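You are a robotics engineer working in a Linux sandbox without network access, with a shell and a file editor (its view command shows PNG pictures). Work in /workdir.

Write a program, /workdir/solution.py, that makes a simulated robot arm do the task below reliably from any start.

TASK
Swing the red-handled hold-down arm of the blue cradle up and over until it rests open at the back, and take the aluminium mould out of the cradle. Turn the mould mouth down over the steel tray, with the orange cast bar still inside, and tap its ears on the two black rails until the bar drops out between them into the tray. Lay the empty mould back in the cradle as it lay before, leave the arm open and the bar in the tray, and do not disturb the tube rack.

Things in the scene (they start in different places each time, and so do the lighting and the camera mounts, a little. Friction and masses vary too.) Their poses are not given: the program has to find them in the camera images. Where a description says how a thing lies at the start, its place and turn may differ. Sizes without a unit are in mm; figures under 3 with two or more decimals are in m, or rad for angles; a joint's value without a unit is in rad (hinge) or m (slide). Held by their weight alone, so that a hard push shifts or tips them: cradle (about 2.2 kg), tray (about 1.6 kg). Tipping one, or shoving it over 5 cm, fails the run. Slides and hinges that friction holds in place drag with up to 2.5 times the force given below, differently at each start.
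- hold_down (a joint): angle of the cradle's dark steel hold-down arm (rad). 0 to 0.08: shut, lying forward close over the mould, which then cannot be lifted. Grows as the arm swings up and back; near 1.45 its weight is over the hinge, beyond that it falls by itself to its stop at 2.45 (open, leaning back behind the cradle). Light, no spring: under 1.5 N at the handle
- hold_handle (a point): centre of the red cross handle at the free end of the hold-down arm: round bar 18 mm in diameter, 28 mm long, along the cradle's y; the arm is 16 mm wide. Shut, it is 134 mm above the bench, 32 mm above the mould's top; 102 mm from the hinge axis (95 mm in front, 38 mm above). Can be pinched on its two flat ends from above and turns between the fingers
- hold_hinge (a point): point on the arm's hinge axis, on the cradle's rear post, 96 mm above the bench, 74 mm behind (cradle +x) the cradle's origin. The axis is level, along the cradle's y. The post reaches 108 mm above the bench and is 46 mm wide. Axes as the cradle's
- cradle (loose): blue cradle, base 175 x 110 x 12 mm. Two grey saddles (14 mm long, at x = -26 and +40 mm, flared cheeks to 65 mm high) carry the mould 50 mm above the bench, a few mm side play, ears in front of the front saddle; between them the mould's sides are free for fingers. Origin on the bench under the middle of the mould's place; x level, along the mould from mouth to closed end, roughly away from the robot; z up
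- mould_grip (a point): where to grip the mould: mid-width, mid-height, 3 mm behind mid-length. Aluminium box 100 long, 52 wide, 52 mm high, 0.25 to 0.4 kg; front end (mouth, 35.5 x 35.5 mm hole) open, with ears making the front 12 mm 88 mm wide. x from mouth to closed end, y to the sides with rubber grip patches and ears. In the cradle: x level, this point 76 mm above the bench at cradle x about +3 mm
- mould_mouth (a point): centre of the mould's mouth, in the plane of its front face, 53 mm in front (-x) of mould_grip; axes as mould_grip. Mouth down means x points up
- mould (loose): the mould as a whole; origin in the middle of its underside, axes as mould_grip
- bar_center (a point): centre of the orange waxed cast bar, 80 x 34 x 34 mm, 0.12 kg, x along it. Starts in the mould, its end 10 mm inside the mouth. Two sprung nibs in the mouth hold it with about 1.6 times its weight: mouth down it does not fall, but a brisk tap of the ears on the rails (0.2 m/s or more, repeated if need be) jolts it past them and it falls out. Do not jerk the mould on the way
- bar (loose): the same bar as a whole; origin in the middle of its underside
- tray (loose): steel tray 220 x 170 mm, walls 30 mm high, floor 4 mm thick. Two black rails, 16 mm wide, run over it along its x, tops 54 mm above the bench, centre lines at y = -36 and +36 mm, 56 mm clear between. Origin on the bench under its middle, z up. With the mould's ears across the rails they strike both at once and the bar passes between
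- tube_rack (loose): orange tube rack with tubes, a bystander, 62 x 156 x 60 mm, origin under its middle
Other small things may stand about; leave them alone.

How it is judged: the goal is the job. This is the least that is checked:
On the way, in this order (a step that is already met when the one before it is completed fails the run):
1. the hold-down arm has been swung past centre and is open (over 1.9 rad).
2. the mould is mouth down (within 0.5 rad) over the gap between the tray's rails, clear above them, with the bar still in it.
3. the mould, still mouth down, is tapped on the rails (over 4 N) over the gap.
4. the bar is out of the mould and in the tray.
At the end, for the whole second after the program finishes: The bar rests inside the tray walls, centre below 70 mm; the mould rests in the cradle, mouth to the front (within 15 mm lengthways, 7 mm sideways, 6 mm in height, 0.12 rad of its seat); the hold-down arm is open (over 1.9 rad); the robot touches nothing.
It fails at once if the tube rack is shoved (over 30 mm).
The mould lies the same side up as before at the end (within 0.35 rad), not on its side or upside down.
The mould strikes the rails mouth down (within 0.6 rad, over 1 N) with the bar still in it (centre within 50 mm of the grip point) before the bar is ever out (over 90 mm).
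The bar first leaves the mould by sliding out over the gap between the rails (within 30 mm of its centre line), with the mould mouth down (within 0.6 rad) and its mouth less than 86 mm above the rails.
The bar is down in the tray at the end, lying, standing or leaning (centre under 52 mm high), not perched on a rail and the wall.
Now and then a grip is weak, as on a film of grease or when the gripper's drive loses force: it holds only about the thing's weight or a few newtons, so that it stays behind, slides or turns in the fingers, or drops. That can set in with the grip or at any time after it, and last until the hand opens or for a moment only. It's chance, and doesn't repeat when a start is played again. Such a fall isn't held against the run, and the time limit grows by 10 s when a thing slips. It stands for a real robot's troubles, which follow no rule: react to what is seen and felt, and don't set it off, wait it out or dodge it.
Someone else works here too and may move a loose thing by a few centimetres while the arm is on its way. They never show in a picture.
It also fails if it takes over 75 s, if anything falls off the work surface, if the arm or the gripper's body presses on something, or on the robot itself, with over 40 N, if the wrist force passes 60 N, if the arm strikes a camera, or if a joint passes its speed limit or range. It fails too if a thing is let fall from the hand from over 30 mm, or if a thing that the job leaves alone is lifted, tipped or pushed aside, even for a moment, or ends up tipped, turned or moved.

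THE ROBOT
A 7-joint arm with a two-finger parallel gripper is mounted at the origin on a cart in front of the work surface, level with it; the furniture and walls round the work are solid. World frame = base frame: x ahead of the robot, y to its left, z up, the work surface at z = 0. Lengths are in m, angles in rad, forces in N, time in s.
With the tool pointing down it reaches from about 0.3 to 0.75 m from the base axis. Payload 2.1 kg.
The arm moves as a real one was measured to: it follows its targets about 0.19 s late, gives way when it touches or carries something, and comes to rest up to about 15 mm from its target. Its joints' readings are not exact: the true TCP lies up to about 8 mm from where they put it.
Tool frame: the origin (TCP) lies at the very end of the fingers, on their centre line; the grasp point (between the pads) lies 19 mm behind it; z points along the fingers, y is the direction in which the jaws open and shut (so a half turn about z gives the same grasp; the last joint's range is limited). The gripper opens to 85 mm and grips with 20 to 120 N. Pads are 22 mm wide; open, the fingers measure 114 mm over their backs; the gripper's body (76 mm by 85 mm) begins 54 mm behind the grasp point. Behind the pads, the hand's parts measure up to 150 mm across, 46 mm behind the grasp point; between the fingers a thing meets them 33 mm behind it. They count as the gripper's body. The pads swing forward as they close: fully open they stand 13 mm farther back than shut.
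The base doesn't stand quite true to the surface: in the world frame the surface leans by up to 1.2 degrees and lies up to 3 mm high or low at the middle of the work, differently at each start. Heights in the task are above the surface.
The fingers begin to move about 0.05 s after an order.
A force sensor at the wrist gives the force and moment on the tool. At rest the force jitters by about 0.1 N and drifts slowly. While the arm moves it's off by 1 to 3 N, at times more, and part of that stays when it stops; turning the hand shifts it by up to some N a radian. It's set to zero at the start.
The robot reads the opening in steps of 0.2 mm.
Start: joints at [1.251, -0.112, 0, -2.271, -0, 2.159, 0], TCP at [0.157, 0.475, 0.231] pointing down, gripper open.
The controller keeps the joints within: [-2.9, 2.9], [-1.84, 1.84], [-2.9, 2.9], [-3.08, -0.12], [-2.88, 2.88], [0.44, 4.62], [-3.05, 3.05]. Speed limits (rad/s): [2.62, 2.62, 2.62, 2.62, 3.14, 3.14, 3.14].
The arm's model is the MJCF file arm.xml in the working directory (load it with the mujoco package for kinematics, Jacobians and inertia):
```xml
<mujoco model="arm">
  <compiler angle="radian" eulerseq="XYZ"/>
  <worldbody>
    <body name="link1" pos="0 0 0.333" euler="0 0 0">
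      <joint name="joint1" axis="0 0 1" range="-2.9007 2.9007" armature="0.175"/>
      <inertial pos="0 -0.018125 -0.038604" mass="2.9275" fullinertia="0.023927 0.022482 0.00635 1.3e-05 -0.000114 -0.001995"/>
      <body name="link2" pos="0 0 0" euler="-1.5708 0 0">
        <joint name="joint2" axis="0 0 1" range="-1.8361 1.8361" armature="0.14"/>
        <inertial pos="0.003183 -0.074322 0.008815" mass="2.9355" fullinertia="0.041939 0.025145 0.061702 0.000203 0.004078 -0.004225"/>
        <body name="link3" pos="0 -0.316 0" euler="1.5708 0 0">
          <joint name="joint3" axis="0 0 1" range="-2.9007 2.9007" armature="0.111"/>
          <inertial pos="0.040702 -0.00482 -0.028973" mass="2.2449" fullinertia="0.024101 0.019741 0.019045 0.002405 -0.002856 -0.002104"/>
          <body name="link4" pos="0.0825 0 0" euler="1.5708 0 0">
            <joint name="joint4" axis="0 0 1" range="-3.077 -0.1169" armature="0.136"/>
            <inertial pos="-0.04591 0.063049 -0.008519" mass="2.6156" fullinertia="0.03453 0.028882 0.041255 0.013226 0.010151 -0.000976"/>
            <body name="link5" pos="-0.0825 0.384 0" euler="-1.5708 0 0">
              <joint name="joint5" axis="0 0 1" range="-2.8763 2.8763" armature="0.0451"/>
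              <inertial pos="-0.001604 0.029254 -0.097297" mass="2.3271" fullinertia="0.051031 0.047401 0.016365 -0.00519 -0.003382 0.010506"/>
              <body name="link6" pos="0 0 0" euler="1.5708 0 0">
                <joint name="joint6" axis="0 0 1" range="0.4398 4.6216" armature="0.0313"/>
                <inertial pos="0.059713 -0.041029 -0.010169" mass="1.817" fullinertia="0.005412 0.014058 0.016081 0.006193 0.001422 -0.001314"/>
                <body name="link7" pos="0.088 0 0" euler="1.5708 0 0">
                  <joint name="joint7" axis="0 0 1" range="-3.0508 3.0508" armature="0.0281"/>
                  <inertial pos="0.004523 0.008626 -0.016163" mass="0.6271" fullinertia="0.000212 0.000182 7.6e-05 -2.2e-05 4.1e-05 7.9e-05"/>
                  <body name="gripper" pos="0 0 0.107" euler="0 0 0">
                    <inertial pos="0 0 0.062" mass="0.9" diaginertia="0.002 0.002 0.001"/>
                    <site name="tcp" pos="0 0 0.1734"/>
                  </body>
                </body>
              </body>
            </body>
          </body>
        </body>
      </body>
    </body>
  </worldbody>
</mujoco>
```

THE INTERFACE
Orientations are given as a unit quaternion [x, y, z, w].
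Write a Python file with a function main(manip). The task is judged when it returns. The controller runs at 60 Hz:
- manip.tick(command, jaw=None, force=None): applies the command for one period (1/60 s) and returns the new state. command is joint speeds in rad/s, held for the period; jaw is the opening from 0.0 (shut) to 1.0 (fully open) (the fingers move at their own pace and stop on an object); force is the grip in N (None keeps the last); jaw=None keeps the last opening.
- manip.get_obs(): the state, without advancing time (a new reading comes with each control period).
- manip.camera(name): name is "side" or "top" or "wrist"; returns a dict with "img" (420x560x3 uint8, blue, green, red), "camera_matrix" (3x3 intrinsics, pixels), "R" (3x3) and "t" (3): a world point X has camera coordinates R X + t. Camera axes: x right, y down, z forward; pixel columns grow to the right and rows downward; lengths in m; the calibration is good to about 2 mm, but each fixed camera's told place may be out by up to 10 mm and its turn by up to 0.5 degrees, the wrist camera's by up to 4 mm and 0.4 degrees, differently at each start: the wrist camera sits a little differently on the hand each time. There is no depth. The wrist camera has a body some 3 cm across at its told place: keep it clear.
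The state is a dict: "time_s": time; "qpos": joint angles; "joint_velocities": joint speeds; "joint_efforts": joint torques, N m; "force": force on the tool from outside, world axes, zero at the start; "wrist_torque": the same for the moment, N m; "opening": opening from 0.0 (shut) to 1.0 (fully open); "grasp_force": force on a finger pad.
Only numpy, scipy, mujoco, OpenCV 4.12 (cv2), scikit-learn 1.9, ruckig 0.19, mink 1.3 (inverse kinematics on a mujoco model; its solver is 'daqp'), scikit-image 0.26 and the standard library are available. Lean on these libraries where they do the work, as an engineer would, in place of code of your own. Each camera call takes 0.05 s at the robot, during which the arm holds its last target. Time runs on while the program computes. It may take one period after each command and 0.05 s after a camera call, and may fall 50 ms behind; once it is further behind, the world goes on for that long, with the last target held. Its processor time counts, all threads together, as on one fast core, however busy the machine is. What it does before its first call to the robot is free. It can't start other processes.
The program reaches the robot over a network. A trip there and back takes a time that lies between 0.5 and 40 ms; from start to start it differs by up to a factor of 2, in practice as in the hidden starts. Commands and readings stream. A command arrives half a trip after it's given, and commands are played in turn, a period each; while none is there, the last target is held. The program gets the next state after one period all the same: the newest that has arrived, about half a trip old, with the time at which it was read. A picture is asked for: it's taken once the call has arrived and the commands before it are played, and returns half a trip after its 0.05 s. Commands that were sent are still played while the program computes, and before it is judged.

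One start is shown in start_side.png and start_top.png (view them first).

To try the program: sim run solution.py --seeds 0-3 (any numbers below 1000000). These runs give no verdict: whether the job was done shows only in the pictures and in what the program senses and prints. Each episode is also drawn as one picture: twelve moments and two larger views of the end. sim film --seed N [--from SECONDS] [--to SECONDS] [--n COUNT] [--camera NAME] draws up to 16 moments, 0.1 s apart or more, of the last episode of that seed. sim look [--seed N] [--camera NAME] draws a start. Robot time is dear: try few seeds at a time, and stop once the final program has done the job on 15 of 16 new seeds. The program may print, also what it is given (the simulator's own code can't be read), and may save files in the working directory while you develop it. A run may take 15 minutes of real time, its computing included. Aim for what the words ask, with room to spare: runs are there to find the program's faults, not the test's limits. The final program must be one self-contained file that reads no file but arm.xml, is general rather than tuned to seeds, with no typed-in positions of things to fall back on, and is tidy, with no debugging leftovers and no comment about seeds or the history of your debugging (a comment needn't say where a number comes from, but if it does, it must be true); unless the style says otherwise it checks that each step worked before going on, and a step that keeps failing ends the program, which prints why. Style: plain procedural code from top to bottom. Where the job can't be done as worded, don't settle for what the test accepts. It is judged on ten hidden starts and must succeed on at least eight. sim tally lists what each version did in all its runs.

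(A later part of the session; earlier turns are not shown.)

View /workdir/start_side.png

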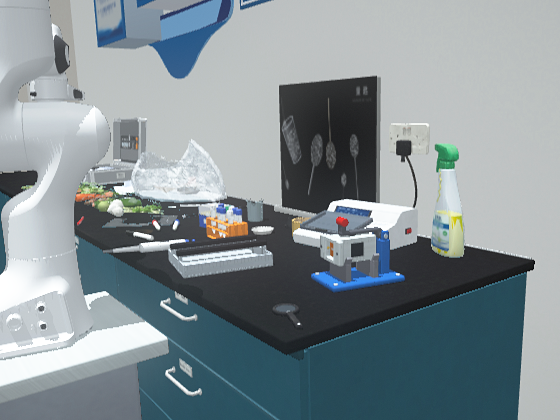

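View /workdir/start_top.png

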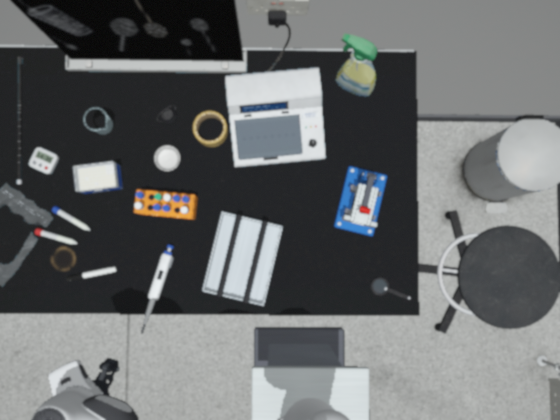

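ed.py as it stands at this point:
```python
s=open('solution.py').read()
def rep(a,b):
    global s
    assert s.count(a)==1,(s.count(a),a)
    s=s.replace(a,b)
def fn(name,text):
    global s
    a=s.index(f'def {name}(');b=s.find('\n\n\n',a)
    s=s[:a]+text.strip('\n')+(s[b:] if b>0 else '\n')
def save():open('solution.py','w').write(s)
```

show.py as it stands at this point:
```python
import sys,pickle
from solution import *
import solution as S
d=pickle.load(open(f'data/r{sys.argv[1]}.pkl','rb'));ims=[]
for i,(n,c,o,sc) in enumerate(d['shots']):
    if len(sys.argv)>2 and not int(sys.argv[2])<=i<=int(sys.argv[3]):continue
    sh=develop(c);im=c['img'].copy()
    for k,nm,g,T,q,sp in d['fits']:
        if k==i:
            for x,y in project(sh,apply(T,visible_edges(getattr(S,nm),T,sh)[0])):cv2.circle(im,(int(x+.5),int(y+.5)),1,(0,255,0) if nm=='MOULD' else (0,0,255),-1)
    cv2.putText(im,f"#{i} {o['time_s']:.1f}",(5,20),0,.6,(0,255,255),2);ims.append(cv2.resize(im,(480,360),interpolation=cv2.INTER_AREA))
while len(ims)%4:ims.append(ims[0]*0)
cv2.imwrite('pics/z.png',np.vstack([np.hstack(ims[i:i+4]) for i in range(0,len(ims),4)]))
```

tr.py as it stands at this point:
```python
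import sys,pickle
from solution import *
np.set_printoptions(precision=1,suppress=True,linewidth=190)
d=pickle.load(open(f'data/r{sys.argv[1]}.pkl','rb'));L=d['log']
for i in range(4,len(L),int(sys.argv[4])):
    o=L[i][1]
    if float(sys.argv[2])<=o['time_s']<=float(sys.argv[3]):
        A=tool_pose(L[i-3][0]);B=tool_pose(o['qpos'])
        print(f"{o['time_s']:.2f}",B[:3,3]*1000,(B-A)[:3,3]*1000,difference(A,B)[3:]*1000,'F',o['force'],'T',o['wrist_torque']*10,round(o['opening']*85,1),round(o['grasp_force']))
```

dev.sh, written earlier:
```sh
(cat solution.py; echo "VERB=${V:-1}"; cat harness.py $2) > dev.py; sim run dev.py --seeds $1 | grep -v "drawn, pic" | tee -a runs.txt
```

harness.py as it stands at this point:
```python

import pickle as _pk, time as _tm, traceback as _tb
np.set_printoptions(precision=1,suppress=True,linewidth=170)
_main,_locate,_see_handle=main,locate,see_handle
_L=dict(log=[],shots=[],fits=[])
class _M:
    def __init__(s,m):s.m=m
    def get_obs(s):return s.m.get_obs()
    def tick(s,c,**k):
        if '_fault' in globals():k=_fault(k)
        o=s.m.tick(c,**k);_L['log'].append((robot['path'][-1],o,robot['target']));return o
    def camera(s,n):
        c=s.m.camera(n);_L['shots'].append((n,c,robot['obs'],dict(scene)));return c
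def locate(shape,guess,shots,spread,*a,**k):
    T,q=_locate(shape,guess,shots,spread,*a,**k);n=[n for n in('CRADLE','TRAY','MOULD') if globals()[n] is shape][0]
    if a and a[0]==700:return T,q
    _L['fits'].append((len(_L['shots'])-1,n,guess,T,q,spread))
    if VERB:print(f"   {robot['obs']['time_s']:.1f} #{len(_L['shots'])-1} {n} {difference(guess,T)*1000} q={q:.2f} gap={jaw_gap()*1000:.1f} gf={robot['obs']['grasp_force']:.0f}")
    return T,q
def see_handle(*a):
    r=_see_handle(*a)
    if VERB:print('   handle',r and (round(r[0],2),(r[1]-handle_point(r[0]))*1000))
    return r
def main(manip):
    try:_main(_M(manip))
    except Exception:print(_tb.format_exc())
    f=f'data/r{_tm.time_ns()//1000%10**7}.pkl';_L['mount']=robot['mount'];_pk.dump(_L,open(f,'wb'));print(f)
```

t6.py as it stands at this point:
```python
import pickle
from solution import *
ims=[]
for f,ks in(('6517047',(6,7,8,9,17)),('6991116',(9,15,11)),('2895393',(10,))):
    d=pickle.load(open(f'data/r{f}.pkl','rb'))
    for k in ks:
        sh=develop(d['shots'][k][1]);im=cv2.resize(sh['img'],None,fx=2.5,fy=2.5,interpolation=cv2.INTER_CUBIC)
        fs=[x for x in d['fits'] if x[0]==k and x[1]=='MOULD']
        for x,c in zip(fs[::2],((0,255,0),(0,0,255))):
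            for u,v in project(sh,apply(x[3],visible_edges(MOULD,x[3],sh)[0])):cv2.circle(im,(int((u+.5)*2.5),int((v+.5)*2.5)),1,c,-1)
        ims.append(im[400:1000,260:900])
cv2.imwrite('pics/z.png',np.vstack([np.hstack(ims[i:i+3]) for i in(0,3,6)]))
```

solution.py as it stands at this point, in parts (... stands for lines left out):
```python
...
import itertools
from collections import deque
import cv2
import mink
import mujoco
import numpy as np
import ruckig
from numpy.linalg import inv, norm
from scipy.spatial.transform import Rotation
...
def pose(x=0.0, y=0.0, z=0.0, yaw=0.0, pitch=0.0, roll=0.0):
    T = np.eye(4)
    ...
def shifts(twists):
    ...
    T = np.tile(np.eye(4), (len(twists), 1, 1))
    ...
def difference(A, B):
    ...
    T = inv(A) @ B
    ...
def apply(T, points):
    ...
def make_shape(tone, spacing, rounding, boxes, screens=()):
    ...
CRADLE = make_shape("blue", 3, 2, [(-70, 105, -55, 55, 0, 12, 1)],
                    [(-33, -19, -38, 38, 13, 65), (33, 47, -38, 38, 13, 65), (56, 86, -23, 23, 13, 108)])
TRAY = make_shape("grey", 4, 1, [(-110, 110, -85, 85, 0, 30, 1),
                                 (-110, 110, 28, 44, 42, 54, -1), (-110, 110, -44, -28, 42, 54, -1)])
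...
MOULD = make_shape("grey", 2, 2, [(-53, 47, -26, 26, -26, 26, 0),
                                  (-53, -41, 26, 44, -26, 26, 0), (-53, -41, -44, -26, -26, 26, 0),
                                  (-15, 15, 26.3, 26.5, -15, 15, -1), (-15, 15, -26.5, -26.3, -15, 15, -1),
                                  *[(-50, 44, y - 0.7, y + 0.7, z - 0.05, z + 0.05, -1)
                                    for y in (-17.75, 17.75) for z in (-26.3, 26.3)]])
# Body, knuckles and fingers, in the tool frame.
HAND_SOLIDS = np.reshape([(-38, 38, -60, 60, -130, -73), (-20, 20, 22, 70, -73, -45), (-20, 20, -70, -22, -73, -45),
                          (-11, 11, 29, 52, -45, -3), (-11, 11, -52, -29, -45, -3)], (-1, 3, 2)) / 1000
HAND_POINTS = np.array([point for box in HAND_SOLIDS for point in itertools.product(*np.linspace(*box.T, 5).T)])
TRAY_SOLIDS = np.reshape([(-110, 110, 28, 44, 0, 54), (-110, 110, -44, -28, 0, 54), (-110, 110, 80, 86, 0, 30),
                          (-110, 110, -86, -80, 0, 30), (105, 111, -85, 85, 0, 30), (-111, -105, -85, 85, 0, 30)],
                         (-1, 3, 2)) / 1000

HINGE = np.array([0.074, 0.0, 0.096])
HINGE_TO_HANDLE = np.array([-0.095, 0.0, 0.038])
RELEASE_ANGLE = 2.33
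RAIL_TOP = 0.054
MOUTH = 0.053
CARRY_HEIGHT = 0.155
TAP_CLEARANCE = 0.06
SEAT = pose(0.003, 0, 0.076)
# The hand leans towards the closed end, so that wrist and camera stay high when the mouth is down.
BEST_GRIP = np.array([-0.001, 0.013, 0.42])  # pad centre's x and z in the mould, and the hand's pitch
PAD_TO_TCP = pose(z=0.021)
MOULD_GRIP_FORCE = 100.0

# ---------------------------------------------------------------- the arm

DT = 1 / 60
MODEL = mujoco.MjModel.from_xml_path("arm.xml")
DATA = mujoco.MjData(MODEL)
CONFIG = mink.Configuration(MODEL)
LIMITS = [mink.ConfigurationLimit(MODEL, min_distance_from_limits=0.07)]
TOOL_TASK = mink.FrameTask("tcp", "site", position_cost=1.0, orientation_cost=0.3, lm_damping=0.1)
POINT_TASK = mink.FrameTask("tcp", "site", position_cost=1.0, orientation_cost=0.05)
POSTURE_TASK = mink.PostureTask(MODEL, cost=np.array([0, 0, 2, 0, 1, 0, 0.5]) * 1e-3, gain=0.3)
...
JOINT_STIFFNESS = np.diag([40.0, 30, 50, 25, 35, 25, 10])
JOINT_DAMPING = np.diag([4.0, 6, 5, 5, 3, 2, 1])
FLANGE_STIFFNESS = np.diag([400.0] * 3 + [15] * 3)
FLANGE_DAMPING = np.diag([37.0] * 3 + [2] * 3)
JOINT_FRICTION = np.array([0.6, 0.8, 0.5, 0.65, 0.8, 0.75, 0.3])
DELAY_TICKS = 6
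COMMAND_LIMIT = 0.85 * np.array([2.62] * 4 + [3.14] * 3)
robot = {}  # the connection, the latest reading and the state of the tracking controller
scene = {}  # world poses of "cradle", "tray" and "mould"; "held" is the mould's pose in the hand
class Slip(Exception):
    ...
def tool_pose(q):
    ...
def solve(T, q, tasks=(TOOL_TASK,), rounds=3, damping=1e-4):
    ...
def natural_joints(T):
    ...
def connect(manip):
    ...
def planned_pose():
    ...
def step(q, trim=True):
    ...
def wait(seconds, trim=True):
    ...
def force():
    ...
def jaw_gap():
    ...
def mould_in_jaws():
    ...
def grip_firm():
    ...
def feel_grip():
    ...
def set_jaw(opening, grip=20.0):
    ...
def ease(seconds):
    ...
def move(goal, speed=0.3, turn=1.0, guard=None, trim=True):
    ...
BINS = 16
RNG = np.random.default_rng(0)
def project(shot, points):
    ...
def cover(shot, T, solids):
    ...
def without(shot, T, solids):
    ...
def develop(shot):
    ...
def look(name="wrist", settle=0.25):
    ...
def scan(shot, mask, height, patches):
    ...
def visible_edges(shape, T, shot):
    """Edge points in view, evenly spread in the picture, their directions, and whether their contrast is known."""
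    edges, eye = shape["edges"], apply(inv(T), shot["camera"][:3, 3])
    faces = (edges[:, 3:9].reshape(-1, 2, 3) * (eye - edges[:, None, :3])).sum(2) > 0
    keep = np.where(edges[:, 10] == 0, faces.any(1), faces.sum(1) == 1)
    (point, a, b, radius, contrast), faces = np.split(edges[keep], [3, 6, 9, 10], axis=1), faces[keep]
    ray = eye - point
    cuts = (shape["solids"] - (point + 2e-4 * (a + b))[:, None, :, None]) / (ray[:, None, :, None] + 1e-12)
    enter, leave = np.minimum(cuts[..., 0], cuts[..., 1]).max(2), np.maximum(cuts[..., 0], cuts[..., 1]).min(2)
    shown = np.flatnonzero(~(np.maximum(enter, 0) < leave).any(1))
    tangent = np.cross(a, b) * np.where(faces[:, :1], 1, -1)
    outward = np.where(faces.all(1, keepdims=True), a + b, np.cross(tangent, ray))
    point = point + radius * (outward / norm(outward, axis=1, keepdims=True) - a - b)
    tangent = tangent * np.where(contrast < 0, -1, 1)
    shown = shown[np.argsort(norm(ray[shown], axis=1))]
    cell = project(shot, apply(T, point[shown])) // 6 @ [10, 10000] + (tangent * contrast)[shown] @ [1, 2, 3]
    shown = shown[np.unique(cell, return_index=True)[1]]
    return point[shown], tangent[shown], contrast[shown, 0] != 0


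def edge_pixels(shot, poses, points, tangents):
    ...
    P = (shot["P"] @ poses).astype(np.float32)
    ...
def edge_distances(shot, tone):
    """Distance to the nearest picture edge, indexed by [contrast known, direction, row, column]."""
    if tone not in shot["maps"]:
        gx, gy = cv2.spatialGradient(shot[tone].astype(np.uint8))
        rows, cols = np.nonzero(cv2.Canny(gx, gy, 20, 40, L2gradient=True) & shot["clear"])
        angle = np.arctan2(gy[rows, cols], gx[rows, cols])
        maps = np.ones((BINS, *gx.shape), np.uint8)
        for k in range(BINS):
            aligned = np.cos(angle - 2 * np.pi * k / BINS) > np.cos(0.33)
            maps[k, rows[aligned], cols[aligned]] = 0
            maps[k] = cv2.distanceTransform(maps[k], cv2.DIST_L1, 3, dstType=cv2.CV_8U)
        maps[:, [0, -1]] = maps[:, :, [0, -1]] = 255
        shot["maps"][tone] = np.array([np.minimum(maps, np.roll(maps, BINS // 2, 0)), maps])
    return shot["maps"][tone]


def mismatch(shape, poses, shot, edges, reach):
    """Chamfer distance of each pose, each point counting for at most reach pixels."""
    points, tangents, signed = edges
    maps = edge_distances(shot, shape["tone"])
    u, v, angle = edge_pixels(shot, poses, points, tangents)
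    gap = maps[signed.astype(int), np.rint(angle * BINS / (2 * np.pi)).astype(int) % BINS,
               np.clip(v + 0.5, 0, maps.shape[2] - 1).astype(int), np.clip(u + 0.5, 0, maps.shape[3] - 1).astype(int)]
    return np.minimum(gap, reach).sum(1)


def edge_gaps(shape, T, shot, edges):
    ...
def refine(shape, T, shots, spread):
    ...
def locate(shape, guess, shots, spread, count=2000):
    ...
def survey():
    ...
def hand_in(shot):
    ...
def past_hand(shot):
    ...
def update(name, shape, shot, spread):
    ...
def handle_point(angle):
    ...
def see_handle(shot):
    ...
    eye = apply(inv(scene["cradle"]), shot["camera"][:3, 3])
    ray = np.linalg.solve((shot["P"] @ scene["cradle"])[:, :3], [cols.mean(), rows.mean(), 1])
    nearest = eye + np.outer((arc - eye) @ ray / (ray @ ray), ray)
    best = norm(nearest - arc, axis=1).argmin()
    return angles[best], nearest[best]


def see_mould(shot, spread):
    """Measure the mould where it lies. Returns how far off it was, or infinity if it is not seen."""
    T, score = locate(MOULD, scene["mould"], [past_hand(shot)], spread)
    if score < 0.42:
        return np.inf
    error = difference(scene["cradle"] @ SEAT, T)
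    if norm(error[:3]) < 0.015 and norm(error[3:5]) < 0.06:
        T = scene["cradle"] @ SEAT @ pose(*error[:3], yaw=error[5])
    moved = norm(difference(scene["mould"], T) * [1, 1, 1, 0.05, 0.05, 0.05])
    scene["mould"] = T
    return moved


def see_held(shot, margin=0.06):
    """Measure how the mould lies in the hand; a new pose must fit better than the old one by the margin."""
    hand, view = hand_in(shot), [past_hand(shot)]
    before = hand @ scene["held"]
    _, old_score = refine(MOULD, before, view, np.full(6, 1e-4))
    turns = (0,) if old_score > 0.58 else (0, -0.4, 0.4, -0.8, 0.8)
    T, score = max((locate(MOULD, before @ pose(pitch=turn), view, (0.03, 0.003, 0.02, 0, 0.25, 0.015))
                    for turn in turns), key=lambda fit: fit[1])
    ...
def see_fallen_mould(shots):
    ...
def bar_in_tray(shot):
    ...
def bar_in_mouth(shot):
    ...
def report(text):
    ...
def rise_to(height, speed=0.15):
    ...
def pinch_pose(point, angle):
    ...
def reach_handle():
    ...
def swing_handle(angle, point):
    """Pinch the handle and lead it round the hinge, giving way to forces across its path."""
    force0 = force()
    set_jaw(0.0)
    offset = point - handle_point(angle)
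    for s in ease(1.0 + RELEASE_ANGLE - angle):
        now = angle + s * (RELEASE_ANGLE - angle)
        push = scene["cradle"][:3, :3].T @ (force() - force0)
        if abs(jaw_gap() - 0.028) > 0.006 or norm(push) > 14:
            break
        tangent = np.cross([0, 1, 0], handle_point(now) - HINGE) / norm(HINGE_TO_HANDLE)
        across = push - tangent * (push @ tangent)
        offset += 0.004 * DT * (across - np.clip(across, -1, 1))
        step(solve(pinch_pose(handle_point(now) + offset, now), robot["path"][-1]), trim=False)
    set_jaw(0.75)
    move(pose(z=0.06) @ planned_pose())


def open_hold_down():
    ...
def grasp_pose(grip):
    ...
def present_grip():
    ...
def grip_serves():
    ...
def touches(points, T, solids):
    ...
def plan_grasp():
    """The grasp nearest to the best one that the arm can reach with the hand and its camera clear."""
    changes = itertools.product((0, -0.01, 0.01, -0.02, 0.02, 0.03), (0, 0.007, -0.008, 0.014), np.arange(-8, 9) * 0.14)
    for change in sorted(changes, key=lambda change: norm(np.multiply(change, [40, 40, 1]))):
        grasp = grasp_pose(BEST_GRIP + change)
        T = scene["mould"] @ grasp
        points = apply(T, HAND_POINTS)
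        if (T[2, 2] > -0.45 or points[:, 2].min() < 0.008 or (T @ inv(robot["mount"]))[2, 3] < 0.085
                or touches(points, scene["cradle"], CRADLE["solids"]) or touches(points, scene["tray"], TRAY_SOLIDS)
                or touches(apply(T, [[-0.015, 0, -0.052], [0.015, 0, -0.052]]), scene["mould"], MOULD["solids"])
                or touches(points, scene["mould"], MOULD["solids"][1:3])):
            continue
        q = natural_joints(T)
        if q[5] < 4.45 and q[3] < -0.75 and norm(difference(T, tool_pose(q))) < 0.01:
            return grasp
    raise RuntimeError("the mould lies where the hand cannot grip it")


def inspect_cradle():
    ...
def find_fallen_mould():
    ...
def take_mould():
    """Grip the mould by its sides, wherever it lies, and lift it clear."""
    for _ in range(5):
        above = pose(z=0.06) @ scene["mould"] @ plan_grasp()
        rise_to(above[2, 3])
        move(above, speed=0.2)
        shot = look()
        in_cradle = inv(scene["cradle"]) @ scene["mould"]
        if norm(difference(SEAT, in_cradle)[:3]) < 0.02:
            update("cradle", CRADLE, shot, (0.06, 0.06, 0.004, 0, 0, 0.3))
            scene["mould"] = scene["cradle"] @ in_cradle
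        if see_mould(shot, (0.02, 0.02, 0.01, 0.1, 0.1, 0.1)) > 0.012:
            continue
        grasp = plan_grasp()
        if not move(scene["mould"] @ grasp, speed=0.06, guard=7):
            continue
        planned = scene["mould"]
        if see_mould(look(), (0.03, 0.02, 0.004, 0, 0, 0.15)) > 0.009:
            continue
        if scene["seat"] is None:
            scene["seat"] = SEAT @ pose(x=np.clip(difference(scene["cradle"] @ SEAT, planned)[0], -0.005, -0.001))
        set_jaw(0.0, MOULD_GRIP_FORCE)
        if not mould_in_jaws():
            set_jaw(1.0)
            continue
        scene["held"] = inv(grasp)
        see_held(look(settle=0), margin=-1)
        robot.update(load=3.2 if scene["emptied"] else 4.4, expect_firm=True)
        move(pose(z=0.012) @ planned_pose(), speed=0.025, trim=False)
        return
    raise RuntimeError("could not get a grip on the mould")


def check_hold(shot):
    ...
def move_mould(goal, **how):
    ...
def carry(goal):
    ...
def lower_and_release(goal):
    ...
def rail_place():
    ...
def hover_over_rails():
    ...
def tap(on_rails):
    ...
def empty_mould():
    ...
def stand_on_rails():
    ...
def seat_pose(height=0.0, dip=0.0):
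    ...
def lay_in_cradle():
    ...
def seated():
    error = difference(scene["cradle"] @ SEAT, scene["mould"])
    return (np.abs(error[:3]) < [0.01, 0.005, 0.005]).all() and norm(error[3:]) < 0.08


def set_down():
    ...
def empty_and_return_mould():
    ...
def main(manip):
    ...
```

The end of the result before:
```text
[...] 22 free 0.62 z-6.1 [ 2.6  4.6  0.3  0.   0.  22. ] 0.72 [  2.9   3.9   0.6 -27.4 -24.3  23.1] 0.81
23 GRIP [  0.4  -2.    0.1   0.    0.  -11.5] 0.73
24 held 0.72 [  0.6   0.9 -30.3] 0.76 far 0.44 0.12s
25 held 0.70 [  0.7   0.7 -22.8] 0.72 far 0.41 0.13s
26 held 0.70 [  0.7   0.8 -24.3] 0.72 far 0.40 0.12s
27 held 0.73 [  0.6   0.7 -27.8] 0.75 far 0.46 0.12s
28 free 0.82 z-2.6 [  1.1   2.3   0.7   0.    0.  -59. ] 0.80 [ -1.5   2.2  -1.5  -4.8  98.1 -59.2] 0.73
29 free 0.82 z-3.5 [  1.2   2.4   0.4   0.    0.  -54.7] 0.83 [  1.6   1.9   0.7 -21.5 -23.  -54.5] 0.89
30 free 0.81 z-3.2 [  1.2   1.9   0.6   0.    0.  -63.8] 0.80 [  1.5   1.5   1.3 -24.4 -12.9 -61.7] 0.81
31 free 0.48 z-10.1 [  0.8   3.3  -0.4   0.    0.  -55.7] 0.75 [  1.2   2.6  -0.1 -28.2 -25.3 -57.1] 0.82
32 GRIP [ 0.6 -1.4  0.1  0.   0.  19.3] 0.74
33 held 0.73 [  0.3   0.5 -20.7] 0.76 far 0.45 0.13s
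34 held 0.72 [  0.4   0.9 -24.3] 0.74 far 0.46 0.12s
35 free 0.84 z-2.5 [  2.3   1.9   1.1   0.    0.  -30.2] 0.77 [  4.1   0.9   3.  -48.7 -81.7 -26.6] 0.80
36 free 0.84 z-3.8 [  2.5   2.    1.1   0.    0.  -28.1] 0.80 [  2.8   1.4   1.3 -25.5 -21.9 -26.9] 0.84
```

```bash
cd /workdir; python3 - <<'E'
from ed import *
fn('see_mould','''
def see_mould(shot, spread):
    """Measure the mould where it lies. Returns how far off it was, or infinity if it is not seen."""
    view, seat = [past_hand(shot)], scene["cradle"] @ SEAT
    T, score = locate(MOULD, scene["mould"], view, spread)
    error = difference(seat, scene["mould"])
    if norm(error[:3]) < 0.02:
        flat, flat_score = locate(MOULD, seat @ pose(*error[:2], yaw=error[5]), view, (0.015, 0.008, 0.005, 0, 0, 0.1))
        if flat_score > score - 0.15:
            T, score = flat, flat_score
    if score < 0.45:
        return np.inf
    moved = norm(difference(scene["mould"], T) * [1, 1, 1, 0.05, 0.05, 0.05])
    scene["mould"] = T
    return moved
''')
fn('see_held','''
def see_held(shot):
    """Measure how the mould lies in the hand; a new pose must fit clearly better than the old one."""
    hand, view = hand_in(shot), [past_hand(shot)]
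    before = hand @ scene["held"]
    _, old_score = refine(MOULD, before, view, np.full(6, 1e-4))
    turns = (0,) if old_score > 0.5 else (0, -0.4, 0.4, -0.8, 0.8, 1.2)
    T, score = max((locate(MOULD, before @ pose(pitch=turn), view, (0.03, 0.0005, 0.02, 0, 0.25, 0.01))
                    for turn in turns), key=lambda fit: fit[1])
    if score > max(old_score + 0.09, 0.42):
        scene["held"] = inv(hand) @ T
''')
rep('''        set_jaw(0.0, MOULD_GRIP_FORCE)
        if not mould_in_jaws():
            set_jaw(1.0)
            continue
        scene["held"] = inv(grasp)
        see_held(look(settle=0), margin=-1)
''','''        set_jaw(0.0)
        if abs(jaw_gap() - 0.052) > 0.003:
            set_jaw(1.0)
            continue
        set_jaw(0.0, MOULD_GRIP_FORCE)
        shot = look(settle=0)
        gripped, _ = locate(MOULD, scene["mould"], [past_hand(shot)], (0.006, 0.01, 0.004, 0, 0, 0.06))
        scene["held"] = inv(hand_in(shot)) @ gripped
''')
rep('MOULD_GRIP_FORCE = 100.0','MOULD_GRIP_FORCE = 80.0')
rep('[[-0.015, 0, -0.052], [0.015, 0, -0.052]]','KNUCKLE_POINTS')
rep('TRAY_SOLIDS =','KNUCKLE_POINTS = np.array([[x, 0, -0.047] for x in np.linspace(-0.02, 0.02, 9)])\nTRAY_SOLIDS =')
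save()
h=open('harness.py').read()
h=h.replace("c=s.m.camera(n);","c=s.m.camera(n);_pk.dump((n,c,robot['obs'],dict(scene)),_F);_F.flush();")
h=h.replace("_L=dict(","_ID=_tm.time_ns()//1000%10**7;_F=open(f'data/s{_ID}.pkl','wb');print('id',_ID)\n_L=dict(").replace("r{_tm.time_ns()//1000%10**7}","r{_ID}").replace(";print(f)\n","\n")
open('harness.py','w').write(h)
E
python3 - <<'E'
from solution import *
import pickle
robot['mount']=pickle.load(open('/workdir/data/r2895393.pkl','rb'))['mount']
for x,y,yaw in((.45,0,0),(.56,.31,-.15),(.58,.32,.3),(.6,.33,.35),(.62,.35,.35)):
    C=pose(x,y,0,yaw);scene.update(cradle=C,mould=C@SEAT,tray=pose(.5,-.3));scene['held']=inv(plan_grasp());print(present_grip().round(3),natural_joints(pose(z=.1)@C@SEAT@inv(scene['held'])).round(2))
E
sh dev.sh 2-4
```

```text
[-0.001  0.013  0.42 ] [-0.    0.14 -0.   -2.1  -0.    1.82  0.  ]
[-0.001  0.013  0.42 ] [ 0.4   0.67  0.02 -1.3   0.21  1.61  0.52]
[-0.001  0.013  0.42 ] [ 0.47  0.87  0.01 -0.94  0.07  1.4   0.17]
[-0.001  0.013  0.42 ] [ 0.47  1.12  0.03 -0.49  0.03  1.2   0.15]
[-0.001  0.013  0.28 ] [ 0.5   0.98  0.   -0.76  0.04  1.45  0.15]
seed 2: ran (31.61 s, 0.33 s of it while the program computed)
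  peaks (forces smoothed over 0.04 s; joint_speed as a share of its limit): {'wrist_N': 12.25, 'joint_speed': 0.59}; upsets: ['tray was moved 19 mm at 16.2 s']
  printed:
    id 2996052
       0.0 #1 CRADLE [ 0.5 -1.3  0.   0.   0.  -7.1] q=0.85 gap=85.1 gf=0
       0.0 #1 TRAY [-0.1  0.9  0.   0.   0.  15.1] q=0.76 gap=85.1 gf=0
       2.2 #2 CRADLE [  5.3 -11.3   1.    0.    0.   -9.3] q=0.87 gap=63.7 gf=0
       2.9 #3 CRADLE [-0.7  0.1 -0.2  0.   0.   0.1] q=0.83 gap=63.7 gf=0
       handle (np.float64(0.0), array([-0.8, -1.5, -0.2]))
       handle (np.float64(0.0), array([-1.8, -0.1, -1.1]))
       handle (np.float64(2.45), array([1.8, 5.5, 0.8]))
      9.4 s: the hold-down arm is open
       10.8 #6 CRADLE [-0.6 -4.4 -3.2  0.   0.   1.4] q=0.89 gap=85.1 gf=0
       10.8 #6 MOULD [  1.2  -0.4   2.1 -49.2 -57.6   2.8] q=0.85 gap=85.1 gf=0
       10.8 #6 MOULD [-0.1  0.6  0.9  0.   0.   0.8] q=0.83 gap=85.1 gf=0
       11.7 #7 CRADLE [-0.9  0.2 -0.6  0.   0.   0.6] q=0.83 gap=85.1 gf=0
       11.7 #7 MOULD [  0.1  -0.4  -0.3 -29.2 -16.3   1.5] q=0.85 gap=85.1 gf=0
       11.7 #7 MOULD [-0.1  0.3  0.7  0.   0.   1.3] q=0.83 gap=85.1 gf=0
       13.1 #8 MOULD [-1.2  1.6 -0.6  0.   0.   3. ] q=0.82 gap=85.1 gf=0
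       13.1 #8 MOULD [-1.2  1.6  0.1  0.   0.   4.2] q=0.83 gap=85.1 gf=0
       13.8 #9 MOULD [ 0.8 -0.4  0.   0.   0.  -8.1] q=0.80 gap=50.9 gf=84
       14.5 #10 MOULD [  0.3   0.    0.4   0.  -20.2   2. ] q=0.83 gap=50.9 gf=84
       16.9 #11 MOULD [  0.1   0.1   0.3   0.  -17.9   3.8] q=0.73 gap=50.9 gf=84
       20.4 #12 MOULD [ -0.1  -0.2  -1.1   0.  -24.8   1.4] q=0.78 gap=50.9 gf=84
       20.4 #12 TRAY [14.3 11.   0.9 31.9  0.2 13.7] q=0.66 gap=50.9 gf=84
       21.1 #13 MOULD [ -0.2   0.   -0.8  -0.1 -41.9   9.9] q=0.77 gap=50.9 gf=84
       21.1 #13 TRAY [-0.8 -0.3 -0.1 -0.5  0.   1.1] q=0.66 gap=50.9 gf=84
     22.0 s: tapped the rails with 22 N
     23.5 s: the bar is in the tray
       23.5 #15 MOULD [ -0.1  -0.1  -1.2   0.  -32.5   3.9] q=0.74 gap=50.9 gf=86
       26.2 #16 MOULD [  0.4  -0.    0.4  -0.  -25.4   0.2] q=0.83 gap=50.9 gf=86
       26.2 #16 CRADLE [0.5 3.9 0.  0.  0.  7.4] q=0.97 gap=50.9 gf=86
       30.1 #17 CRADLE [ 0.2 -4.   1.   0.   0.  -7.9] q=0.83 gap=85.1 gf=0
       30.1 #17 MOULD [  5.    1.6   2.4 -69.1 -91.1   3.2] q=0.86 gap=85.1 gf=0
       30.1 #17 MOULD [3.  3.  0.1 0.  0.  0.9] q=0.82 gap=85.1 gf=0
     30.1 s: the empty mould is back in the cradle
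seed 3: ran (32.99 s, 0.35 s of it while the program computed)
  peaks (forces smoothed over 0.04 s; joint_speed as a share of its limit): {'wrist_N': 13.86, 'joint_speed': 0.62}; upsets: ['tray was moved 25 mm at 1.3 s']
  printed:
    id 3038263
       0.0 #1 CRADLE [ 2.9 -1.9  0.   0.   0.  -3.9] q=0.90 gap=85.1 gf=0
       0.0 #1 TRAY [ 2.5 -1.9  0.   0.   0.  11.9] q=0.80 gap=85.1 gf=0
       2.4 #2 CRADLE [  4.2  -1.5  -0.8   0.    0.  -15.4] q=0.86 gap=63.7 gf=0
       3.0 #3 CRADLE [-0.1  0.7 -0.4  0.   0.   1.6] q=0.84 gap=63.7 gf=0
       handle (np.float64(0.0), array([-1.8,  2.1, -0.9]))
       handle (np.float64(0.0), array([-1.6,  4.7, -1.8]))
       handle (np.float64(2.45), array([1.9, 6.2, 0.6]))
      9.6 s: the hold-down arm is open
       11.0 #6 CRADLE [ 1.1 -3.2 -0.7  0.   0.   4.2] q=0.87 gap=85.1 gf=0
       11.0 #6 MOULD [ -4.6   1.6  -1.6 -35.8  17.    0.9] q=0.83 gap=85.1 gf=0
       11.0 #6 MOULD [-3.8  2.7 -0.   0.   0.   2.5] q=0.79 gap=85.1 gf=0
       11.9 #7 CRADLE [-0.5  0.9 -1.7  0.   0.   1. ] q=0.84 gap=85.1 gf=0
       11.9 #7 MOULD [  1.   -0.7   1.3 -32.3 -32.1   3.6] q=0.85 gap=85.1 gf=0
       11.9 #7 MOULD [0.4 0.  0.8 0.  0.  3.2] q=0.82 gap=85.1 gf=0
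       13.3 #8 MOULD [-0.2  2.2 -0.4  0.   0.   1.6] q=0.77 gap=85.1 gf=0
       13.3 #8 MOULD [-0.3  2.2  0.3  0.   0.   2. ] q=0.76 gap=85.1 gf=0
       14.0 #9 MOULD [ 1.3 -2.4 -0.1  0.   0.  -3.1] q=0.76 gap=50.7 gf=85
       14.7 #10 MOULD [  0.7   0.1   1.1   0.  -36.4   2.8] q=0.81 gap=50.7 gf=84
       16.9 #11 MOULD [  0.6  -0.    0.6   0.  -21.1  -0.4] q=0.79 gap=50.7 gf=84
       20.3 #12 MOULD [-0.2 -0.2 -0.7 -0.  18.5 -4. ] q=0.74 gap=50.7 gf=84
       20.3 #12 TRAY [51.5 36.2  4.3 15.8 -0.  13.2] q=0.40 gap=50.7 gf=84
       21.0 #13 MOULD [-0.2 -0.2 -0.7 -0.  18.4 -3.9] q=0.74 gap=50.7 gf=84
       21.0 #13 TRAY [45.  35.1  2.2 -4.2 -0.  -9.8] q=0.38 gap=50.7 gf=84
       21.7 #14 MOULD [-0.2 -0.2 -0.6 -0.1 18.2 -5.2] q=0.74 gap=50.7 gf=84
       21.7 #14 TRAY [26.2 35.8  4.  17.1 -0.1  0.5] q=0.41 gap=50.7 gf=84
       22.8 #15 MOULD [-0.1 -0.  -0.1 -0.   6.1 -1.4] q=0.71 gap=50.7 gf=84
       22.8 #15 TRAY [ 2.5 -0.4  0.7  1.8  0.  -0.1] q=0.43 gap=50.7 gf=84
     23.6 s: tapped the rails with 18 N
     25.1 s: the bar is in the tray
       25.1 #17 MOULD [-0.1  0.  -0.9 -0.  27.5  0.5] q=0.74 gap=50.7 gf=88
       27.6 #18 MOULD [  0.7   0.1   1.2   0.  -39.8   0.8] q=0.81 gap=50.7 gf=87
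       27.6 #18 CRADLE [-0.2  3.2  0.   0.   0.   5.7] q=0.94 gap=50.7 gf=87
       31.6 #19 CRADLE [ 0.6 -3.9  1.2  0.   0.  -3.6] q=0.90 gap=85.1 gf=0
       31.6 #19 MOULD [  0.5   1.2   4.  -11.  -85.3   4.8] q=0.77 gap=85.1 gf=0
       31.6 #19 MOULD [-1.3  1.1  0.9  0.   0.  -1.4] q=0.76 gap=85.1 gf=0
     31.6 s: the empty mould is back in the cradle
seed 4: ran (33.25 s, 0.29 s of it while the program computed)
  peaks (forces smoothed over 0.04 s; joint_speed as a share of its limit): {'wrist_N': 13.07, 'joint_speed': 0.59}
  printed:
    id 3068157
       0.0 #1 CRADLE [  1.6   0.3   0.    0.    0.  -28.3] q=0.94 gap=85.1 gf=0
       0.0 #1 TRAY [  0.9   2.2   0.    0.    0.  -17.3] q=0.77 gap=85.1 gf=0
       2.1 #2 CRADLE [18.9 -9.3  0.2  0.   0.   1.1] q=0.90 gap=63.7 gf=0
       2.8 #3 CRADLE [-0.7 -0.1 -1.   0.   0.   2. ] q=0.86 gap=63.7 gf=0
       handle (np.float64(0.0), array([ 0.2,  2.1, -0.1]))
       handle (np.float64(0.0), array([-0.7,  3.5, -1. ]))
       handle (np.float64(2.45), array([2.1, 7.4, 0.7]))
      9.4 s: the hold-down arm is open
       10.8 #6 CRADLE [-1.6 -3.5 -0.9  0.   0.   1.7] q=0.90 gap=85.1 gf=0
       10.8 #6 MOULD [  0.1   1.2  -1.  -62.5   8.5   0.5] q=0.82 gap=85.1 gf=0
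       10.8 #6 MOULD [0.7 2.6 0.1 0.  0.  2. ] q=0.79 gap=85.1 gf=0
       11.7 #7 CRADLE [-1.3  0.4 -1.   0.   0.  -0.8] q=0.82 gap=85.1 gf=0
       11.7 #7 MOULD [  0.1  -0.5   0.7 -35.3  -8.3   1.2] q=0.85 gap=85.1 gf=0
       11.7 #7 MOULD [ 0.1  0.3  1.4  0.   0.  -0.2] q=0.83 gap=85.1 gf=0
       13.1 #8 MOULD [-1.4  1.6  0.   0.   0.   1.2] q=0.84 gap=85.1 gf=0
       13.1 #8 MOULD [-1.4  1.6  1.5  0.   0.   1.3] q=0.84 gap=85.1 gf=0
       13.8 #9 MOULD [ 0.8 -0.6 -0.2  0.   0.  -2.7] q=0.84 gap=50.9 gf=85
       14.4 #10 MOULD [  0.2   0.    0.2   0.  -11.    0.4] q=0.85 gap=50.9 gf=84
       17.7 #11 MOULD [ 0.2  0.1 -0.3  0.  -0.3  0.1] q=0.79 gap=50.9 gf=84
       21.1 #12 MOULD [ 0.   0.2  0.4 -0.  -6.5  0.2] q=0.79 gap=50.9 gf=84
       21.1 #12 TRAY [63.7 12.1  3.8  3.5 -0.  18.8] q=0.53 gap=50.9 gf=84
       22.9 #13 MOULD [-0.   0.1 -0.  -0.  -3.5 -1.3] q=0.75 gap=50.9 gf=84
       22.9 #13 TRAY [ 0.  -1.6 -0.8 -0.1 -0.   0.4] q=0.41 gap=50.9 gf=84
     23.7 s: tapped the rails with 15 N
     25.2 s: the bar is in the tray
       25.2 #15 MOULD [-0.   0.1 -0.  -0.  -5.3 -1. ] q=0.77 gap=50.9 gf=86
       27.9 #16 MOULD [  0.2   0.    0.2  -0.  -10.   -1. ] q=0.84 gap=50.9 gf=86
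       27.9 #16 CRADLE [1.3 3.1 0.  0.  0.  6.3] q=0.97 gap=50.9 gf=86
       31.8 #17 CRADLE [-0.1 -3.2  0.9  0.   0.  -4.2] q=0.86 gap=85.1 gf=0
       31.8 #17 MOULD [  5.4   1.8   2.6 -65.7 -82.2   1.8] q=0.81 gap=85.1 gf=0
       31.8 #17 MOULD [3.6 3.1 0.8 0.  0.  1.2] q=0.77 gap=85.1 gf=0
     31.8 s: the empty mould is back in the cradle
3 run
```

```bash
cd /workdir; python3 show.py 3038263 11 18; cp pics/z.png pics/a.png; python3 show.py 3068157 11 14; python3 -c "
import cv2,numpy as np;cv2.imwrite('pics/z.png',np.vstack([cv2.imread('pics/a.png'),cv2.imread('pics/z.png')]))"; python3 tr.py 2996052 21.2 22 3; python3 tr.py 2996052 27.4 29 6
```

View /workdir/pics/z.png

```text
21.21 [567.9 -91.8 161.6] [ 1.2 -1.1 -0. ] [-1.2  0.6 -1. ] F [-1.  -0.  -4.2] T [ 5.2 20.7  0.1] 50.9 84
21.26 [567.8 -91.9 161.1] [ 1.1 -1.2  1.3] [-1.3 -0.1 -0.9] F [-1.2  0.4 -2.5] T [ 4.5 17.8  0.1] 50.9 84
21.31 [567.4 -91.8 158.4] [ 0.7 -1.2  4. ] [-1.4 -3.  -1.1] F [-0.7  0.9 -1.8] T [ 4.6 18.2  0.2] 50.9 84
21.36 [567.2 -91.8 153. ] [ 0.4 -1.1  7.9] [-1.3 -2.1 -1.3] F [-1.4  0.4 -0.7] T [ 4.3 17.4  0.1] 50.9 84
21.41 [566.9 -91.7 144. ] [ 0.1 -1.  11.8] [-1.2  0.2 -1.7] F [-0.6 -0.5 -1.4] T [ 4.4 17.1  0.2] 50.9 84
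21.46 [566.7 -91.6 131.2] [-0.  -0.9 13.9] [-1.   2.  -1.9] F [-1.4 -0.9 -2.8] T [ 4.7 18.4  0.3] 50.9 84
21.51 [566.5 -91.5 116. ] [-0.2 -0.8 13.8] [-0.9  1.9 -2.1] F [ 0.6 -0.  -4. ] T [ 5.2 20.4  0.1] 50.9 84
21.56 [566.5 -91.3 100.5] [-0.2 -0.7 12.2] [-0.8  1.  -2.2] F [-0.9 -0.2 -5.7] T [ 5.5 21.5  0.2] 50.9 84
21.61 [569.4 -91.9  98.4] [ 2.7 -1.3 18.7] [ 0.4 36.6  2.6] F [-5.2  0.   7.6] T [  0.2 -10.9  -0.5] 50.9 85
21.66 [571.2 -92.3  98.3] [ 4.4 -1.7 20.7] [ 1.2 58.   3.3] F [-3.7  0.1  4.6] T [ 1.5 -2.6 -0.2] 50.9 85
21.71 [571.5 -92.4  98.5] [ 4.8 -1.8 21. ] [ 1.4 61.2  3.3] F [-1.6 -0.5 -1. ] T [ 4.2 14.6 -0.3] 50.9 84
21.76 [571.5 -92.4  98.3] [ 4.8 -1.8 20.8] [ 1.5 60.2  3.3] F [-2.2 -0.2  1. ] T [ 2.8  8.4 -0.1] 50.9 86
21.81 [571.5 -92.4  98.3] [ 4.8 -1.8 20.8] [ 1.5 60.2  3.3] F [-2.  -0.1  1.5] T [ 2.5  7.9 -0.1] 50.9 86
21.86 [571.5 -92.4  98.3] [ 4.8 -1.8 20.8] [ 1.5 60.2  3.3] F [-1.7 -0.2  1.8] T [ 2.4  7.5 -0.3] 50.9 86
21.91 [571.5 -92.4  98.3] [ 4.8 -1.8 20.8] [ 1.5 60.2  3.2] F [-1.8 -0.2  1.6] T [ 2.3  7.4 -0.3] 50.9 86
21.96 [571.5 -92.4  98.3] [ 4.8 -1.8 20.8] [ 1.5 60.2  3.3] F [-1.8 -0.2  1.7] T [ 2.3  7.6 -0.3] 50.9 86
27.47 [540.4 184.6  92.3] [ 0.3  0.4 -0. ] [-1.6  0.4  0.5] F [-0.7 -0.4 -2.9] T [-1.7 -8.7 -0.3] 50.9 86
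27.57 [540.5 184.4  92.3] [0.3 0.2 0.5] [-1.1  0.1  0.7] F [-0.6 -0.6 -2.8] T [-1.7 -8.9 -0.2] 50.9 86
27.67 [540.1 184.1  91.1] [ 0.  -0.1  2.3] [-1.4 -1.5  1. ] F [-1.1 -0.7 -2.3] T [-1.9 -7.9 -0.2] 50.9 86
27.77 [541.3 184.2  86.5] [1.2 0.  3.6] [-0.2  1.3  1.1] F [-0.5 -0.2 -2.7] T [-1.9 -8.8 -0.2] 50.9 86
27.87 [542.3 184.4  79.1] [2.2 0.2 3.5] [0.9 3.7 1.1] F [-1.3 -0.4 -3.2] T [-1.9 -9.  -0.3] 50.9 86
27.97 [542.2 184.4  70.8] [2.  0.2 2.2] [1.  4.1 1.2] F [-0.1 -0.1 -3.1] T [-1.9 -9.  -0.2] 50.9 86
28.07 [542.3 184.6  68.9] [2.2 0.4 0.4] [3.  3.5 2.1] F [-0.4 -0.8  1.3] T [-1.8 -2.8  0.1] 50.9 86
28.17 [542.2 184.6  69.1] [2.  0.4 0.5] [3.  3.1 2.1] F [-0.8 -0.4 -1.9] T [-1.7 -7.3 -0.3] 50.9 86
28.27 [542.1 184.7  69.1] [1.9 0.4 0.6] [3.  2.9 1.9] F [-0.4 -0.2 -2.3] T [-1.8 -8.6 -0.2] 50.9 86
28.37 [541.9 184.6  69. ] [1.8 0.4 0.4] [2.8 2.6 2. ] F [-0.1 -0.4 -0.3] T [-1.6 -6.1 -0.2] 50.9 86
28.47 [541.7 184.6  68.9] [1.6 0.4 0.3] [2.6 2.2 2. ] F [-0.4 -0.4 -0. ] T [-1.  -5.9 -0.1] 63.9 0
28.57 [541.7 184.6  68.9] [1.6 0.4 0.3] [2.6 2.2 2. ] F [-0.5 -0.4  0.1] T [-1.  -5.6 -0.1] 77.5 0
28.67 [541.7 184.6  68.9] [1.6 0.4 0.3] [2.6 2.2 2. ] F [-0.4 -0.4  0.1] T [-0.8 -5.4 -0.2] 84.9 0
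28.77 [541.7 184.6  68.9] [1.6 0.4 0.3] [2.6 2.2 2. ] F [-0.5 -0.3  0.1] T [-0.9 -5.5 -0.2] 85.1 0
28.87 [541.7 184.6  68.9] [1.6 0.4 0.1] [2.6 2.2 2. ] F [-0.4 -0.4  0. ] T [-1.  -5.5 -0. ] 85.1 0
28.97 [541.5 184.7  70.5] [ 1.4  0.5 -3.5] [2.8 2.3 1.5] F [-0.4 -0.2 -1.4] T [-1.2 -6.  -0.1] 85.1 0
```

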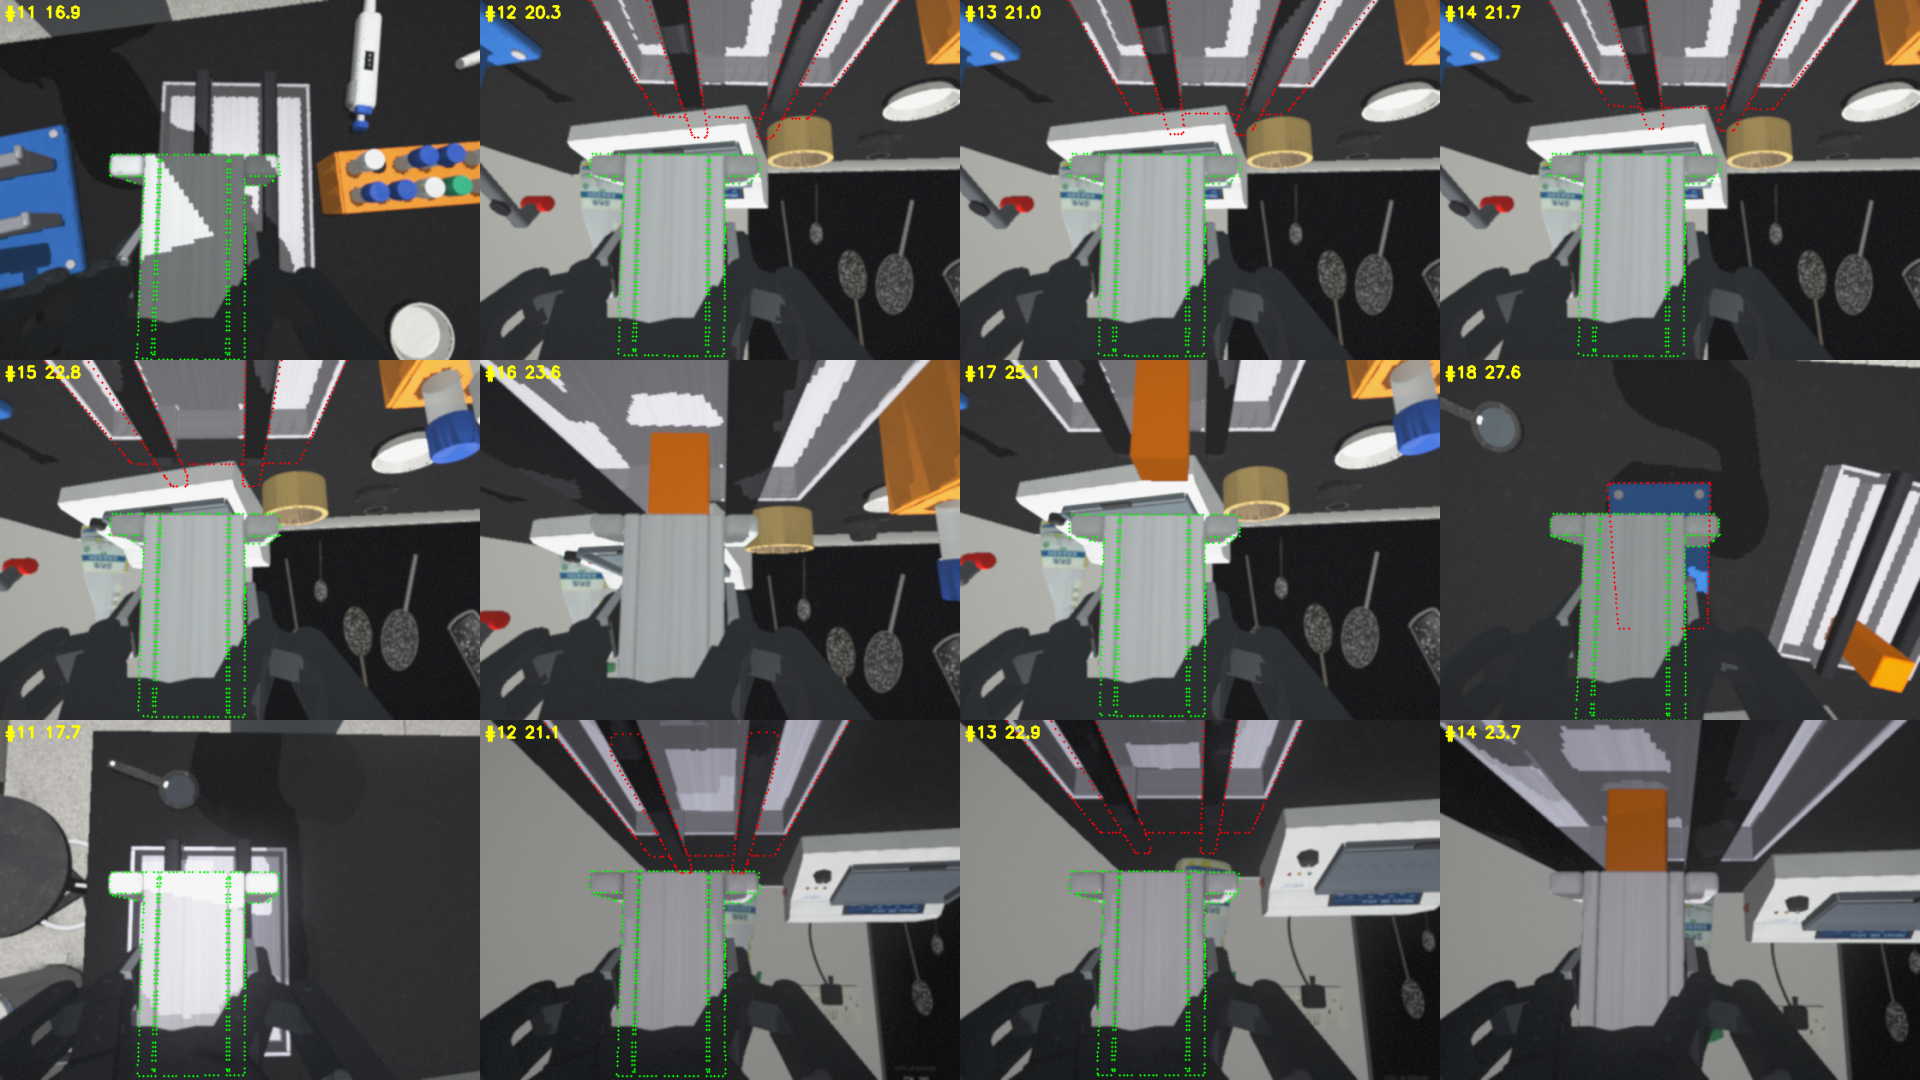

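```bash
cd /workdir; python3 - <<'E'
from ed import *
rep('''        maps[:, [0, -1]] = maps[:, :, [0, -1]] = 255
''','''        maps = np.maximum(np.minimum(maps, HIDDEN - 1), HIDDEN * (1 - shot["clear"]))
        maps[:, [0, -1]] = maps[:, :, [0, -1]] = HIDDEN
''')
rep('BINS = 16\n','BINS = 16\nHIDDEN = 255\n')
rep('''    return np.minimum(gap, reach).sum(1)''','''    shown = gap != HIDDEN
    count = shown.sum(1)
    return -((reach - np.minimum(gap, reach)) * shown).sum(1, dtype=int) / np.maximum(count, 0.7 * np.median(count) + 1)''')
rep('"""Chamfer distance of each pose, each point counting for at most reach pixels."""','"""Chamfer cost of each pose over its unhidden points; a point scores within reach pixels of an edge."""')
rep('''    cell = project(shot, apply(T, point[shown])) // 6 @ [10, 10000] + (tangent * contrast)[shown] @ [1, 2, 3]
''','''    pixel, middle = project(shot, apply(T, point)), np.array(shot["clear"].shape[::-1]) / 2
    shown = shown[(np.abs(pixel[shown] - middle) < middle + 60).all(1)]
    cell = pixel[shown] // 6 @ [10, 10000] + (tangent * contrast)[shown] @ [1, 2, 3]
''')
rep('planned)[0], -0.005, -0.001))','planned)[0], -0.004, 0) - 0.003)')
rep('[0.01, 0.005, 0.005]).all() and norm(error[3:]) < 0.08','[0.011, 0.007, 0.005]).all() and norm(error[3:]) < 0.09')
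save()
E
cat > t8.py <<'E'
import pickle,time
from solution import *
np.set_printoptions(precision=1,suppress=True,linewidth=190)
rng=np.random.default_rng(1)
for f,name,ks in(('3038263','tray',(12,15)),('3068157','tray',(12,13)),('2996052','tray',(12,13,15)),('6991116','tray',(12,17)),('2996052','cradle',(2,6,7,16)),('3038263','cradle',(18,)),('3068157','cradle',(16,))):
    d=pickle.load(open(f'data/r{f}.pkl','rb'));robot['mount']=d['mount'];ref=None
    S,sp=(TRAY,(0.06,0.07,0.008,0.02,0,0.3)) if name=='tray' else (CRADLE,(.06,.06,0,0,0,.3))
    for k in ks:
        n,c,o,sc=d['shots'][k];sh=develop(c);scene.update(sc)
        if ref is not None and name=='tray':scene[name]=ref
        update(name,S,sh,sp);update(name,S,sh,sp);ref=scene[name];E=[]
        for i in range(20):
            scene[name]=ref@pose(*rng.uniform(-1,1,4)*[.045,.055,.005*(name=='tray'),.15]);m=update(name,S,sh,sp);E.append(np.inf if np.isinf(m) else norm(difference(ref,scene[name])[:3])*1000)
        print(f,k,name,difference(sc[name],ref)*1000,np.sort(E)[[10,15,17,18,19]])
E
OMP_NUM_THREADS=1 python3 t8.py
```

```text
3038263 12 tray [-16.1  35.4   4.3  19.5  -0.1  13.4] [0.1 0.2 0.2 0.3 0.3]
3038263 15 tray [-42.3  -0.6   0.6   1.3   0.1   3.9] [0.2 0.2 0.2 0.2 0.3]
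3068157 12 tray [-54.8   9.8   3.7   4.7  -0.1  19.9] [51.4 51.6 51.7 51.7 51.8]
3068157 13 tray [-67.3  -1.7  -0.9  -0.3  -0.    1.9] [ 0.   0.1  0.1  0.2 39.4]
2996052 12 tray [14.2 11.1  0.9 32.   0.1 14.6] [ 0.1  0.2  0.2 52.8 52.8]
2996052 13 tray [-0.7 -0.3 -0.1  0.1 -0.   1.2] [0.1 0.1 0.1 0.2 1. ]
2996052 15 tray [-0.   0.1 -0.1 -0.3 -0.1  2.6] [ 0.2 49.4 49.5 49.6 64.1]
6991116 12 tray [-4.   8.3  1.   7.9  0.1 16.2] [0.1 0.1 0.1 0.2 0.3]
6991116 17 tray [-1.2  0.8  0.7  0.7  0.1  1. ] [ 0.1  0.2  0.2  0.2 54.5]
2996052 2 cradle [  5.4 -11.4   0.    0.    0.   -9.2] [0.  0.  0.  0.  0.1]
2996052 6 cradle [-0.4 -4.3  0.   0.   0.   2.3] [0. 0. 0. 0. 0.]
2996052 7 cradle [-0.8  0.3  0.   0.   0.   1.1] [0. 0. 0. 0. 0.]
2996052 16 cradle [0.5 3.9 0.  0.  0.  7.5] [0. 0. 0. 0. 0.]
3038263 18 cradle [-0.1  3.2  0.   0.   0.   5.2] [0. 0. 0. 0. 0.]
3068157 16 cradle [1.3 3.1 0.  0.  0.  6.8] [0. 0. 0. 0. 0.]
```

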